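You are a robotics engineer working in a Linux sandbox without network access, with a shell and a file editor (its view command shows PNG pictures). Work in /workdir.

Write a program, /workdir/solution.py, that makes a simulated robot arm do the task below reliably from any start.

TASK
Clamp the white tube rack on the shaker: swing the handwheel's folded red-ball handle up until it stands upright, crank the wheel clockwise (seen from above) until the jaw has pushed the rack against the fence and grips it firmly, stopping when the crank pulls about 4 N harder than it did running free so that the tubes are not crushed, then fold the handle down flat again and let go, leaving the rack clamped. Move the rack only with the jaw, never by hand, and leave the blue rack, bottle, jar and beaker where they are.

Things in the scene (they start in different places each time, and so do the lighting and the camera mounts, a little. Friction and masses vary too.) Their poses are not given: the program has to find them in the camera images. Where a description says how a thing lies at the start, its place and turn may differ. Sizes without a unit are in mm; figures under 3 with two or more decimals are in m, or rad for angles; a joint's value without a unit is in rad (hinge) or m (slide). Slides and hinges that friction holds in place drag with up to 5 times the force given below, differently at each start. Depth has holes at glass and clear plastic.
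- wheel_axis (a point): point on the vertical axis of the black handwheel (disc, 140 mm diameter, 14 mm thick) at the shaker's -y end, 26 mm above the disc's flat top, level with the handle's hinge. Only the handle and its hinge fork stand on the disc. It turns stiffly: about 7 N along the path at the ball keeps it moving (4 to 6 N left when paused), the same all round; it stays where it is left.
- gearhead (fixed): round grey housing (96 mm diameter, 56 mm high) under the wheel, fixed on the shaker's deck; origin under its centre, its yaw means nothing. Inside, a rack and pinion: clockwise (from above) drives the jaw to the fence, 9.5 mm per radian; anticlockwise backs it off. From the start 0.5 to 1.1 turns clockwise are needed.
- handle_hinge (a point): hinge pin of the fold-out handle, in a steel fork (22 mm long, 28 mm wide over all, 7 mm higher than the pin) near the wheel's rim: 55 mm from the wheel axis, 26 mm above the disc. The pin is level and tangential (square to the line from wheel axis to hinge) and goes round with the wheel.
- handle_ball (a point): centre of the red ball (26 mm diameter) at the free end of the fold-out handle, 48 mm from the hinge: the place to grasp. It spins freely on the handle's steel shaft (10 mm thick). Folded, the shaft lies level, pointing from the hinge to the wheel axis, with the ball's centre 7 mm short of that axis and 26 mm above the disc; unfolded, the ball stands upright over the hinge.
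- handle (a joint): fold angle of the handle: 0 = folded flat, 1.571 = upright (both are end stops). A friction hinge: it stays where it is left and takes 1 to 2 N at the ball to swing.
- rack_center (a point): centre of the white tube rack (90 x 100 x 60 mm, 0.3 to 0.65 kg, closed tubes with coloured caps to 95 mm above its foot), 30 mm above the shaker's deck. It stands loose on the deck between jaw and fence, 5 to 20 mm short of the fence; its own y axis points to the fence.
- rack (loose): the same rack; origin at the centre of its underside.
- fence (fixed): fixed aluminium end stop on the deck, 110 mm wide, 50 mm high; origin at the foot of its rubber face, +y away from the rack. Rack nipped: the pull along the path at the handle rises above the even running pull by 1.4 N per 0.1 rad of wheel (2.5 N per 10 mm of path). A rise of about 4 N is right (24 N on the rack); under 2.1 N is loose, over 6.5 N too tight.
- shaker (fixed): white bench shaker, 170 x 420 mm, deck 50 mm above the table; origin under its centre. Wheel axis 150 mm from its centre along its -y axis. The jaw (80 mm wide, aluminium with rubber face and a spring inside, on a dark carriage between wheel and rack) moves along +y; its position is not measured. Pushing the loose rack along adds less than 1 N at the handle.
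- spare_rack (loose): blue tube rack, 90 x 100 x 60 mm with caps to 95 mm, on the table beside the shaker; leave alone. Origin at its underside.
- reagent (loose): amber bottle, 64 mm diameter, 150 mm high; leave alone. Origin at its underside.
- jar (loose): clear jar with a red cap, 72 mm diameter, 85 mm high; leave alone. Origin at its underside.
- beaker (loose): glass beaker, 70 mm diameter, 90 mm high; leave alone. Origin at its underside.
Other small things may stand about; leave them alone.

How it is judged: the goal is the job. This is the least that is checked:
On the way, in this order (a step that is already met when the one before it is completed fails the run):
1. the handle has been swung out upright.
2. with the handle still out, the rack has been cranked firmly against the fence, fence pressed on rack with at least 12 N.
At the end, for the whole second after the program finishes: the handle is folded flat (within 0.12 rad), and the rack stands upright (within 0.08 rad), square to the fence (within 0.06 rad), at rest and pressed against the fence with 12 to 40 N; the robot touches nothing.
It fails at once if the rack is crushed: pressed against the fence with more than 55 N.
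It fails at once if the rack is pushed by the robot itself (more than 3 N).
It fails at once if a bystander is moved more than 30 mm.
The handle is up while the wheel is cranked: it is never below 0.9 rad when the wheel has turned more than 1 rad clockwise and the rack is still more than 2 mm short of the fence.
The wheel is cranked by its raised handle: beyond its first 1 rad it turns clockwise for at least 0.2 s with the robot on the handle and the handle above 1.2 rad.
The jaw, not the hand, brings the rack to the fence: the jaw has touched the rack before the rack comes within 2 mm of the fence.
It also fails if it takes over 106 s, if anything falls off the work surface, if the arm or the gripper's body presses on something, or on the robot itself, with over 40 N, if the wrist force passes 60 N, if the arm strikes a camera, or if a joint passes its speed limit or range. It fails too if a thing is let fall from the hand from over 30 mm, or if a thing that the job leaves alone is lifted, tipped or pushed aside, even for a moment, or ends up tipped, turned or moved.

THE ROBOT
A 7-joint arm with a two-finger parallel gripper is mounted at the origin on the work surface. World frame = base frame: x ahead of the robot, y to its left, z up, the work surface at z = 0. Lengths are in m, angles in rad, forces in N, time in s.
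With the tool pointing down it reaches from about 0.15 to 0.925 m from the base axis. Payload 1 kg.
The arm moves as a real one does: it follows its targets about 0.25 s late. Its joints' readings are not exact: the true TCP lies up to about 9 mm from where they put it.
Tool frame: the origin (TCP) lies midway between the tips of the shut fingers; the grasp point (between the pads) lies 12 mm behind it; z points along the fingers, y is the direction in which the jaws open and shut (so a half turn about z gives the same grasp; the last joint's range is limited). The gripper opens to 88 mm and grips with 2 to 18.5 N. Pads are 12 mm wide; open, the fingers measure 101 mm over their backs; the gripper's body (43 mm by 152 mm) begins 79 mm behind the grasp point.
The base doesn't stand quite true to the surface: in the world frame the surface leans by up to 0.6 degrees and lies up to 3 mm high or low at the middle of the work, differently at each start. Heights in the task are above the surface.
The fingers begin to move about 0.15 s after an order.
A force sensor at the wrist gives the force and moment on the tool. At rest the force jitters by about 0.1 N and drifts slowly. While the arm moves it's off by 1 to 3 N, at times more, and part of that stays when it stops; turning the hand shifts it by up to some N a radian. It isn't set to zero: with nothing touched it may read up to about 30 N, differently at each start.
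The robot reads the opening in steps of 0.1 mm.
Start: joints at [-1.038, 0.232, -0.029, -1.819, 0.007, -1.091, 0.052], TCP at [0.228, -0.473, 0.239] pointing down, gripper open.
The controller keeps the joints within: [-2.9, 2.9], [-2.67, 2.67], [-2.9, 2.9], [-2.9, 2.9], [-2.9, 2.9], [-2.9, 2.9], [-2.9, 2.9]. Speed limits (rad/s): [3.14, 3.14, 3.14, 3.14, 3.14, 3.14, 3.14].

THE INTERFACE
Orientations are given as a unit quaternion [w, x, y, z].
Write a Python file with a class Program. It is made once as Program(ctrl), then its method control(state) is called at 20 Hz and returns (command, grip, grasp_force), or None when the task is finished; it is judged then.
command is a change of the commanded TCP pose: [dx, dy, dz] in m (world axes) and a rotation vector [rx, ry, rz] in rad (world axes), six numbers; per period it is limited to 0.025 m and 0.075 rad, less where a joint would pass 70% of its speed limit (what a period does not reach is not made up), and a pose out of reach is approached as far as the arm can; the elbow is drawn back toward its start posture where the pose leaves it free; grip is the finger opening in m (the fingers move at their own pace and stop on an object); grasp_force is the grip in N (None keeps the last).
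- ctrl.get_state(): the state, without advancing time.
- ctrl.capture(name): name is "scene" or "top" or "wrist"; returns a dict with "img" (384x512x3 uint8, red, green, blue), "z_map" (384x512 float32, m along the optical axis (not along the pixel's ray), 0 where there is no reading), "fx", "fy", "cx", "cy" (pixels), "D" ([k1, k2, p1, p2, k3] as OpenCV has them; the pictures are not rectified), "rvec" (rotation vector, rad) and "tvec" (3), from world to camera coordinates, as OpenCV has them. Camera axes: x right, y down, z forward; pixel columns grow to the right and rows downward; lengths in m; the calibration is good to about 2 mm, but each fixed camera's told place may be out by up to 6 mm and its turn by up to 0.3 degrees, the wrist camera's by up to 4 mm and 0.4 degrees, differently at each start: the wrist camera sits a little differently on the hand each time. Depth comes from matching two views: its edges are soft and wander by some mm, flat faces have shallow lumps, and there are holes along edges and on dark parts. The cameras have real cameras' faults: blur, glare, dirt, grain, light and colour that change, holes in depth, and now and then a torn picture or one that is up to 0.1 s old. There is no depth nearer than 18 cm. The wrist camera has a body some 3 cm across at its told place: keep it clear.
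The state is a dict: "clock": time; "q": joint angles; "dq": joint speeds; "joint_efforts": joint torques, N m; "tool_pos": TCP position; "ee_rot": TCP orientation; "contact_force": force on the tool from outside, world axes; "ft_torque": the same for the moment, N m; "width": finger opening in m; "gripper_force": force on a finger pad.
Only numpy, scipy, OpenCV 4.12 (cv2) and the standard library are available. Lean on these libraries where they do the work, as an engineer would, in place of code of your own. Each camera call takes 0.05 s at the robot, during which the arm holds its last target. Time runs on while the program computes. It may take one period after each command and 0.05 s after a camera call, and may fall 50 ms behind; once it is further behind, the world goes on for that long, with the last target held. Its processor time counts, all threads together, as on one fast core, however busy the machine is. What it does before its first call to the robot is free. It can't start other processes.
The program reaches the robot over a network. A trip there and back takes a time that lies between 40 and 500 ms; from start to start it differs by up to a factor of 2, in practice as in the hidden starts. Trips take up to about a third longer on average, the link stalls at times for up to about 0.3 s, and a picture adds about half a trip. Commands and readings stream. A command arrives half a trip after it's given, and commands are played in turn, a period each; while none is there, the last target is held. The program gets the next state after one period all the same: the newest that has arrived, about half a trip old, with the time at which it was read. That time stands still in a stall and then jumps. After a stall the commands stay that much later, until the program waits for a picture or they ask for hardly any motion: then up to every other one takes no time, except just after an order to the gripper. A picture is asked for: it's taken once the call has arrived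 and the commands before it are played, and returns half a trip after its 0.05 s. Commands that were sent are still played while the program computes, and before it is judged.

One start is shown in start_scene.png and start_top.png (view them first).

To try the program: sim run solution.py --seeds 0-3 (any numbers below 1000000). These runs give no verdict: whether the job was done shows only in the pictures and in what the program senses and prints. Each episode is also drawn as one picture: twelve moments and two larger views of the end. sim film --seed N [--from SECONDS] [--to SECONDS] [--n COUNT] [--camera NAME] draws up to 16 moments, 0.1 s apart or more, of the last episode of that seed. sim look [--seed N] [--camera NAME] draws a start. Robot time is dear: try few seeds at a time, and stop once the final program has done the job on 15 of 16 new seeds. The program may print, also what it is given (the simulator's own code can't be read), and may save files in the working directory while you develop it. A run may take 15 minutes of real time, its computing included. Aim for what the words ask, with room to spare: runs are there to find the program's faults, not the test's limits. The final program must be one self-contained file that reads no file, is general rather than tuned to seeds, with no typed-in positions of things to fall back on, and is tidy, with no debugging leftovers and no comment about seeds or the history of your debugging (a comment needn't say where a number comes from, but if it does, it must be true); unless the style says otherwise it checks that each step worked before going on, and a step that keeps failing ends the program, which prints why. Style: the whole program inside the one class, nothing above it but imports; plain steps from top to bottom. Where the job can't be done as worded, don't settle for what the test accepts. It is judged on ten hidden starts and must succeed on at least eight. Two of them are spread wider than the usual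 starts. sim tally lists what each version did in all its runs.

View /workdir/start_scene.png

View /workdir/start_top.png

```bash
cd /workdir; ls -la; sim --help; sim run --help; sim film --help; sim look --help; nproc; python3 -c "import scipy, numpy; print(scipy.__version__, numpy.__version__)"; python3 -c "import matplotlib"
```

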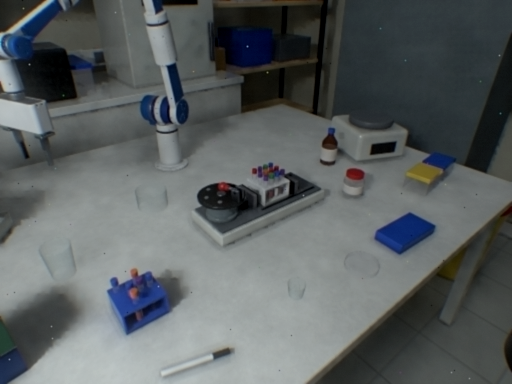

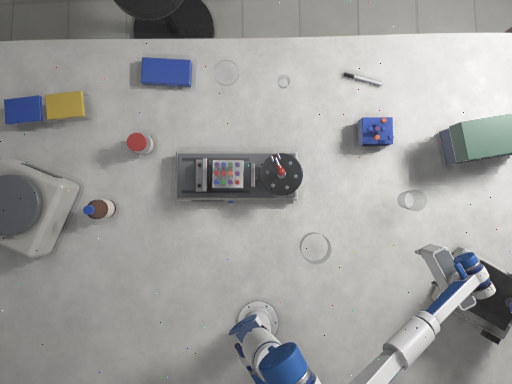

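```text
total 428
drwxr-xr-x  3 agent agent   4096 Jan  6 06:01 .
drwxr-xr-x 23 root  root    4096 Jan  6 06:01 ..
drwxr-xr-x  2 agent agent   4096 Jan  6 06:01 pics
-rw-r--r--  1 agent agent 228364 Jan  1  1970 start_scene.png
-rw-r--r--  1 agent agent 192652 Jan  1  1970 start_top.png
usage: sim [-h] {run,look,film,tally} ...

positional arguments:
  {run,look,film,tally}

options:
  -h, --help            show this help message and exit
usage: sim run [-h] [--seeds SEEDS] [--film] program

positional arguments:
  program

options:
  -h, --help     show this help message and exit
  --seeds SEEDS
  --film
usage: sim film [-h] [--seed SEED] [--from START] [--to STOP] [--n N]
                [--camera CAMERA]

options:
  -h, --help       show this help message and exit
  --seed SEED
  --from START
  --to STOP
  --n N
  --camera CAMERA
usage: sim look [-h] [--seed SEED] [--camera CAMERA]

options:
  -h, --help       show this help message and exit
  --seed SEED
  --camera CAMERA
4
1.16.1 2.3.5
Traceback (most recent call last):
  File "<string>", line 1, in <module>
    import matplotlib
ModuleNotFoundError: No module named 'matplotlib'
```

```bash
cd /workdir; for s in 1 2 3; do sim look --seed $s --camera top; done; sim look --seed 1 --camera wrist; ls pics
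cat > probe0.py <<'E'
import numpy as np, pickle, time
class Program:
    def __init__(s, ctrl):
        s.c=ctrl; s.n=0
    def control(s, st):
        d={'st':st}
        print(st)
        for n in ('top','scene','wrist'):
            d[n]=s.c.capture(n); print(n, {k:v for k,v in d[n].items() if k not in('img','z_map')}, s.c.get_state()['clock'])
        pickle.dump(d,open('d0_%d.pkl'%int(time.time()*1000%1e8),'wb'))
        return None
E
sim run probe0.py --seeds 0-1; ls
```

```text
picture: /workdir/pics/look_1.png
picture: /workdir/pics/look_2.png
picture: /workdir/pics/look_3.png
picture: /workdir/pics/look_4.png
look_1.png
look_2.png
look_3.png
look_4.png
seed 0: ran (2.22 s)
  peaks (forces smoothed over 0.04 s; joint_speed as a share of its limit): {'wrist_N': 0.01, 'joint_speed': 0.0}
  printed:
    {'clock': 0.0, 'q': array([-1.03850405,  0.23150466, -0.02861164, -1.82031364,  0.00759563,
           -1.0907406 ,  0.05211327]), 'dq': array([-2.44028698e-03, -1.09931431e-03, -1.75018863e-03,  1.30450277e-04,
            1.07304020e-03,  3.66469661e-03,  9.87861664e-05]), 'joint_efforts': array([-4.75442962e-02, -1.32512919e+01, -3.97021774e-01,  5.82158796e+00,
           -2.26254900e-01,  1.52753298e-02,  1.02601969e-02]), 'tool_pos': array([ 0.22767088, -0.47258973,  0.2381244 ]), 'ee_rot': array([-2.84679859e-04,  8.46728810e-01, -5.32024556e-01, -3.35636322e-04]), 'contact_force': array([  4.2601889 ,   8.0944933 , -13.55230566]), 'ft_torque': array([ 0.24983908, -0.02228986,  0.06338633]), 'gripper_force': 0.0, 'width': 0.08806800000000001}
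    top {'fx': 383.36, 'fy': 383.36, 'cx': 257.02, 'cy': 168.45999999999998, 'D': array([ 0.16, -0.22,  0.  ,  0.  ,  0.  ]), 'rvec': array([ 2.16488661, -2.18123493,  0.09528832]), 'tvec': array([-0.00776451,  0.53624909,  1.32234841])} 0.2
    scene {'fx': 351.8186666666667, 'fy': 351.8186666666667, 'cx': 255.5, 'cy': 191.5, 'D': array([-0.05,  0.06,  0.  ,  0.  ,  0.  ]), 'rvec': array([ 1.94991479,  0.92036878, -0.51084119]), 'tvec': array([-0.33241893, -0.11493763,  1.4389718 ])} 0.5083
    wrist {'fx': 312.608, 'fy': 312.192, 'cx': 253.916, 'cy': 192.244, 'D': array([-0.05217,  0.05894,  0.00016,  0.00083, -0.01939]), 'rvec': array([-0.67583953,  2.95767881,  0.47504236]), 'tvec': array([0.00106387, 0.45718199, 0.55721871])} 0.825
seed 1: ran (2.31 s, 0.08 s of it while the program computed)
  peaks (forces smoothed over 0.04 s; joint_speed as a share of its limit): {'wrist_N': 0.01, 'joint_speed': 0.0}
  printed:
    {'clock': 0.0, 'q': array([-1.0385051 ,  0.23151469, -0.0286354 , -1.81944485,  0.0075895 ,
           -1.09067678,  0.05209642]), 'dq': array([-0.00192203, -0.00037686,  0.00246036,  0.00161091,  0.00121343,
            0.00200926,  0.0009442 ]), 'joint_efforts': array([ 6.71283120e-02, -1.32644114e+01, -3.27940047e-01,  6.61158732e+00,
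           -2.07770060e-01,  1.82045685e-02,  1.00533523e-02]), 'tool_pos': array([ 0.22787777, -0.47298923,  0.23847295]), 'ee_rot': array([-5.63417045e-05,  8.46729230e-01, -5.32024062e-01,  6.52874766e-05]), 'contact_force': array([ 1.17954757, -7.78344489, -3.49644568]), 'ft_torque': array([ 0.02014461, -0.00509973,  0.00200958]), 'gripper_force': 0.0, 'width': 0.08806800000000001}
    top {'fx': 383.36, 'fy': 383.36, 'cx': 257.02, 'cy': 168.45999999999998, 'D': array([ 0.16, -0.22,  0.  ,  0.  ,  0.  ]), 'rvec': array([ 2.15164864, -2.19564353,  0.09808348]), 'tvec': array([0.01442413, 0.53220479, 1.34180241])} 0.3167
    scene {'fx': 351.8186666666667, 'fy': 351.8186666666667, 'cx': 255.5, 'cy': 191.5, 'D': array([-0.05,  0.06,  0.  ,  0.  ,  0.  ]), 'rvec': array([ 1.92363488,  0.88205178, -0.51782223]), 'tvec': array([-0.34667922, -0.1003983 ,  1.43139847])} 0.575
    wrist {'fx': 312.608, 'fy': 312.192, 'cx': 253.916, 'cy': 192.244, 'D': array([-0.05217,  0.05894,  0.00016,  0.00083, -0.01939]), 'rvec': array([-0.6759369 ,  2.95813601,  0.47368422]), 'tvec': array([0.00109257, 0.45788048, 0.55731476])} 0.9167
2 run
d0_15394567.pkl
d0_15397068.pkl
pics
probe0.py
start_scene.png
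start_top.png
```

```bash
cd /workdir; python3 -c "
import cv2,numpy as np,pickle,glob
from scipy.spatial.transform import Rotation as R
ims=[cv2.imread('pics/look_%d.png'%i) for i in (1,2,3,4)]
print([i.shape for i in ims])
cv2.imwrite('m.png',np.vstack([np.hstack(ims[:2]),np.hstack(ims[2:])]))
rows=[]
for f in sorted(glob.glob('d0_*')):
    d=pickle.load(open(f,'rb')); st=d['st']
    Rt=R.from_quat(st['ee_rot'],scalar_first=True).as_matrix()
    for n in ('top','scene','wrist'):
        c=d[n]; Rc=cv2.Rodrigues(c['rvec'])[0]; p=-Rc.T@c['tvec']; print(n,p)
    print(Rt.T@(p-st['tool_pos'])); print(Rt.T@Rc.T)
    c=d['top']; z=c['z_map']
    rows.append(np.hstack([c['img'][...,::-1],cv2.applyColorMap(np.clip((1.4-z)/0.25*255,0,255).astype('u1'),cv2.COLORMAP_JET)]))
cv2.imwrite('m2.png',cv2.resize(np.vstack(rows),None,fx=1.5,fy=1.5))
"
```

View /workdir/m.png

View /workdir/m2.png

```text
[(384, 512, 3), (384, 512, 3), (384, 512, 3), (384, 512, 3)]
top [0.40729887 0.00287542 1.38491265]
scene [ 1.21108872 -0.5901974   0.60340619]
wrist [ 0.26549413 -0.54809335  0.38647381]
[ 0.08399511 -0.00132753 -0.14799639]
[[ 4.71345915e-04 -9.49983028e-01 -3.12301175e-01]
 [ 9.99999874e-01  3.94660862e-04  3.08755595e-04]
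 [-1.70059524e-04 -3.12301281e-01  9.49983095e-01]]
top [ 0.4135724  -0.01605733  1.36562393]
scene [ 1.20339637 -0.57272329  0.64666688]
wrist [ 0.2653478  -0.54780274  0.38602059]
[ 0.08398311 -0.00132902 -0.14796926]
[[ 4.83845131e-04 -9.49973249e-01 -3.12330901e-01]
 [ 9.99999868e-01  4.05731349e-04  3.15086145e-04]
 [-1.72600971e-04 -3.12331012e-01  9.49973320e-01]]
```

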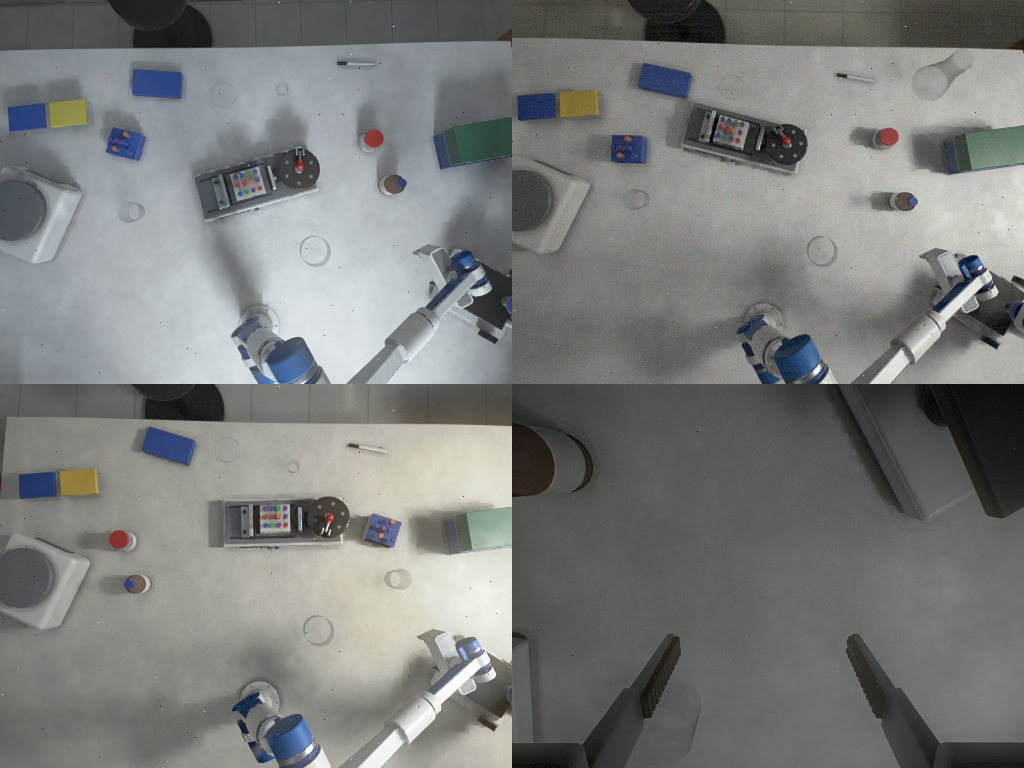

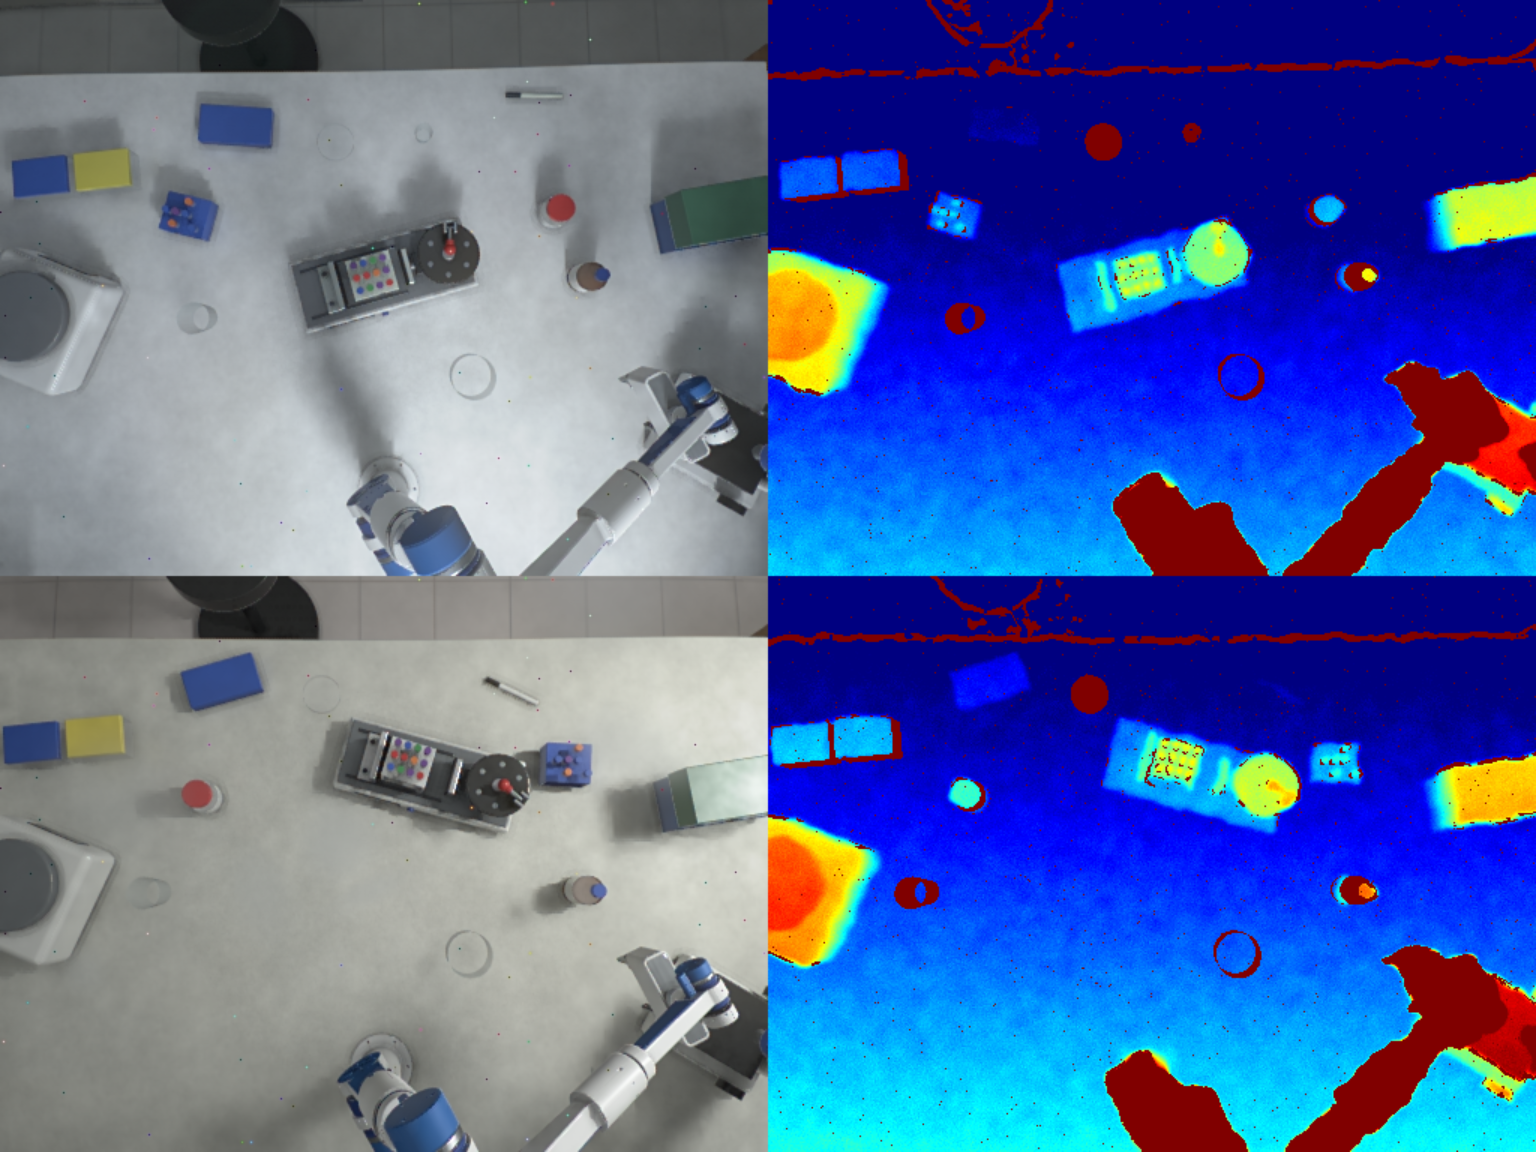

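```bash
cd /workdir; cat > probe1.py <<'E'
import numpy as np, pickle, time, cv2
from scipy.spatial.transform import Rotation as Rot
class Program:
    def __init__(s, ctrl):
        s.ctrl=ctrl; s.gen=s.run(); s.grip=0.088; s.log=[]; s.pics=[]
    def control(s, st):
        s.st=st; s.log.append(st)
        return next(s.gen,None)
    def send(s,p,R):
        d=np.r_[p-s.p,(R*s.R.inv()).as_rotvec()]; s.p,s.R=p.copy(),R
        return d,s.grip,18.5
    def down(s,yaw): return Rot.from_euler('xz',[np.pi,yaw])
    def move(s,p,yaw,v=0.25,w=1.0):
        p0,y0=s.p.copy(),s.yaw
        n=int(max(np.linalg.norm(p-p0)/v,abs(yaw-y0)/w,0.2)*1.5*20)+1
        for i in range(1,n+1):
            u=i/n; u=u*u*(3-2*u); s.yaw=y0+u*(yaw-y0)
            yield s.send(p0+u*(p-p0),s.down(s.yaw))
    def hold(s,t):
        for i in range(int(t*20)): yield s.send(s.p,s.R)
    def cloud(s,c):
        K=np.array([[c['fx'],0,c['cx']],[0,c['fy'],c['cy']],[0,0,1]])
        v,u=np.indices(c['z_map'].shape,dtype='f4')
        n=cv2.undistortPoints(np.dstack([u,v]).reshape(-1,1,2),K,c['D']).reshape(*u.shape,2)
        R=cv2.Rodrigues(c['rvec'])[0]
        rays=np.dstack([n,np.ones(u.shape)])@R; eye=-R.T@c['tvec']
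        return eye,rays
    def run(s):
        s.p=s.st['tool_pos'].copy(); s.R=Rot.from_quat(s.st['ee_rot'],scalar_first=True)
        x=s.R.apply([1,0,0]); s.yaw=np.arctan2(x[1],x[0])
        c=s.ctrl.capture('top'); s.pics.append((c,s.st))
        eye,rays=s.cloud(c); z=np.where(c['z_map']>0,eye[2]+rays[...,2]*c['z_map'],np.nan)
        im=c['img'].astype(float); red=(im[...,0]>1.5*im[...,1:].max(2))&(im[...,0]>50)
        on=lambda h:eye[:2]+rays[...,:2]*((h-eye[2])/rays[...,2:])
        xy=on(0.12); xb=on(0.146)
        n,lab,stats,cen=cv2.connectedComponentsWithStats(red.astype('u1'))
        best=[]
        for i in range(1,n):
            if stats[i,4]<8: continue
            b=xb[lab==i].mean(0); r=np.linalg.norm(xy-b,axis=2)
            inn=(r>.025)&(r<.055); out=(r>.085)&(r<.1)
            if not inn.any(): continue
            best.append((np.mean(abs(z[inn]-.12)<.015)*np.mean(z[out]<.1),b,np.nanmedian(z[inn])))
        best.sort(key=lambda a:-a[0]); print(best[:3])
        b=best[0][1]; a=np.arctan2(b[1],b[0])
        yield from s.move(np.r_[s.p[:2],.27],s.yaw)
        for h,dy in ((.24,-1),(.24,0),(.24,1),(.2,1)):
            yield from s.move(np.r_[b,h],a+dy)
            yield from s.hold(1)
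            c=s.ctrl.capture('wrist'); s.pics.append((c,s.ctrl.get_state()))
            print(s.p-s.st['tool_pos'],s.st['contact_force'],s.st['clock'])
        pickle.dump((s.log,s.pics),open('d1_%d.pkl'%int(time.time()*1000%1e8),'wb'))
E
sim run probe1.py --seeds 0-2
python3 -c "
import cv2,numpy as np,pickle,glob
rows=[]
for f in sorted(glob.glob('d1_*')):
    log,p=pickle.load(open(f,'rb'))
    z=p[2][0]['z_map']
    rows.append(np.hstack([p[i][0]['img'][...,::-1] for i in (1,2,4)]+[cv2.applyColorMap(np.clip((.4-z)/0.2*255,0,255).astype('u1'),cv2.COLORMAP_JET)]))
cv2.imwrite('m.png',np.vstack(rows))
"
```

View /workdir/m.png

```text
seed 0: ran (14.02 s, 0.72 s of it while the program computed)
  peaks (forces smoothed over 0.04 s; joint_speed as a share of its limit): {'wrist_N': 0.36, 'joint_speed': 0.28}
  printed:
    [(np.float64(0.8637909139322437), array([ 0.61587586, -0.26595634]), np.float64(0.12015324077093237)), (np.float64(0.478789899310091), array([ 0.68130739, -0.05165227]), np.float64(0.11562644413775836)), (np.float64(0.44634433962264153), array([ 0.67378572, -0.07405643]), np.float64(0.11243174163719571))]
    [-5.90564505e-05  4.86506025e-04 -4.15653817e-04] [  5.25118352   7.82662005 -13.69674088] 4.9167
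    [ 0.00032947  0.00021126 -0.00082404] [  1.67961425   8.13079012 -14.01507624] 7.7833
    [ 0.00010162  0.00033513 -0.00103519] [ -0.57807153   3.87624504 -13.44126982] 10.6333
    [4.06089246e-04 1.92397935e-04 3.56012022e-05] [ -0.93298216   4.52596537 -13.62346042] 12.325
seed 1: ran (14.1 s, 0.54 s of it while the program computed)
  peaks (forces smoothed over 0.04 s; joint_speed as a share of its limit): {'wrist_N': 0.38, 'joint_speed': 0.29}
  printed:
    [(np.float64(0.9008441783042933), array([ 0.53175043, -0.13490425]), np.float64(0.11569443323471362)), (np.float64(0.615883016873116), array([0.47411008, 0.04662911]), np.float64(0.1118435981824395)), (np.float64(0.41735634049151654), array([0.46923089, 0.06798971]), np.float64(0.09826546059955577))]
    [ 1.28960487e-04  1.12773034e-04 -4.01499777e-05] [ 0.93823212 -7.87494469 -3.5837569 ] 4.8667
    [ 7.42103772e-04 -9.51178107e-05 -1.10091892e-04] [ 2.26643253 -5.65565591 -2.99410393] 7.7333
    [ 6.24107924e-04 -9.03333315e-05 -2.35268629e-04] [ 1.1573505  -2.9996111  -3.41567551] 10.6667
    [ 3.86399451e-04 -4.08874925e-05  1.07532008e-04] [ 1.18218758 -3.31600995 -3.44080664] 12.3667
seed 2: ran (15.49 s, 1.61 s of it while the program computed)
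  peaks (forces smoothed over 0.04 s; joint_speed as a share of its limit): {'wrist_N': 0.39, 'joint_speed': 0.29}
  printed:
    [(np.float64(0.8237288532367814), array([ 0.62373795, -0.06257457]), np.float64(0.12243985537687874)), (np.float64(0.50390625), array([0.65622029, 0.13131075]), np.float64(0.11985279502560886)), (np.float64(0.4896936895439889), array([0.65127651, 0.11042746]), np.float64(0.11825690266690803))]
    [-6.15137050e-05  4.57462642e-04 -7.38828589e-04] [ -0.1633412   -3.11688753 -11.75839679] 6.5583
    [ 8.25670856e-05  3.73370569e-04 -1.65742554e-03] [ -0.17660571  -2.11696237 -11.43130689] 9.3583
    [ 4.89159235e-05  3.78206553e-04 -1.53802166e-03] [ -0.86784526  -1.34109203 -11.75079821] 12.15
    [ 0.00058374  0.000348   -0.00022815] [ -1.07139199  -1.70143326 -11.74236874] 13.8
seed 0 drawn, picture: /workdir/pics/film_5_0.png
seed 1 drawn, picture: /workdir/pics/film_5_1.png
seed 2 drawn, picture: /workdir/pics/film_5_2.png
3 run
```

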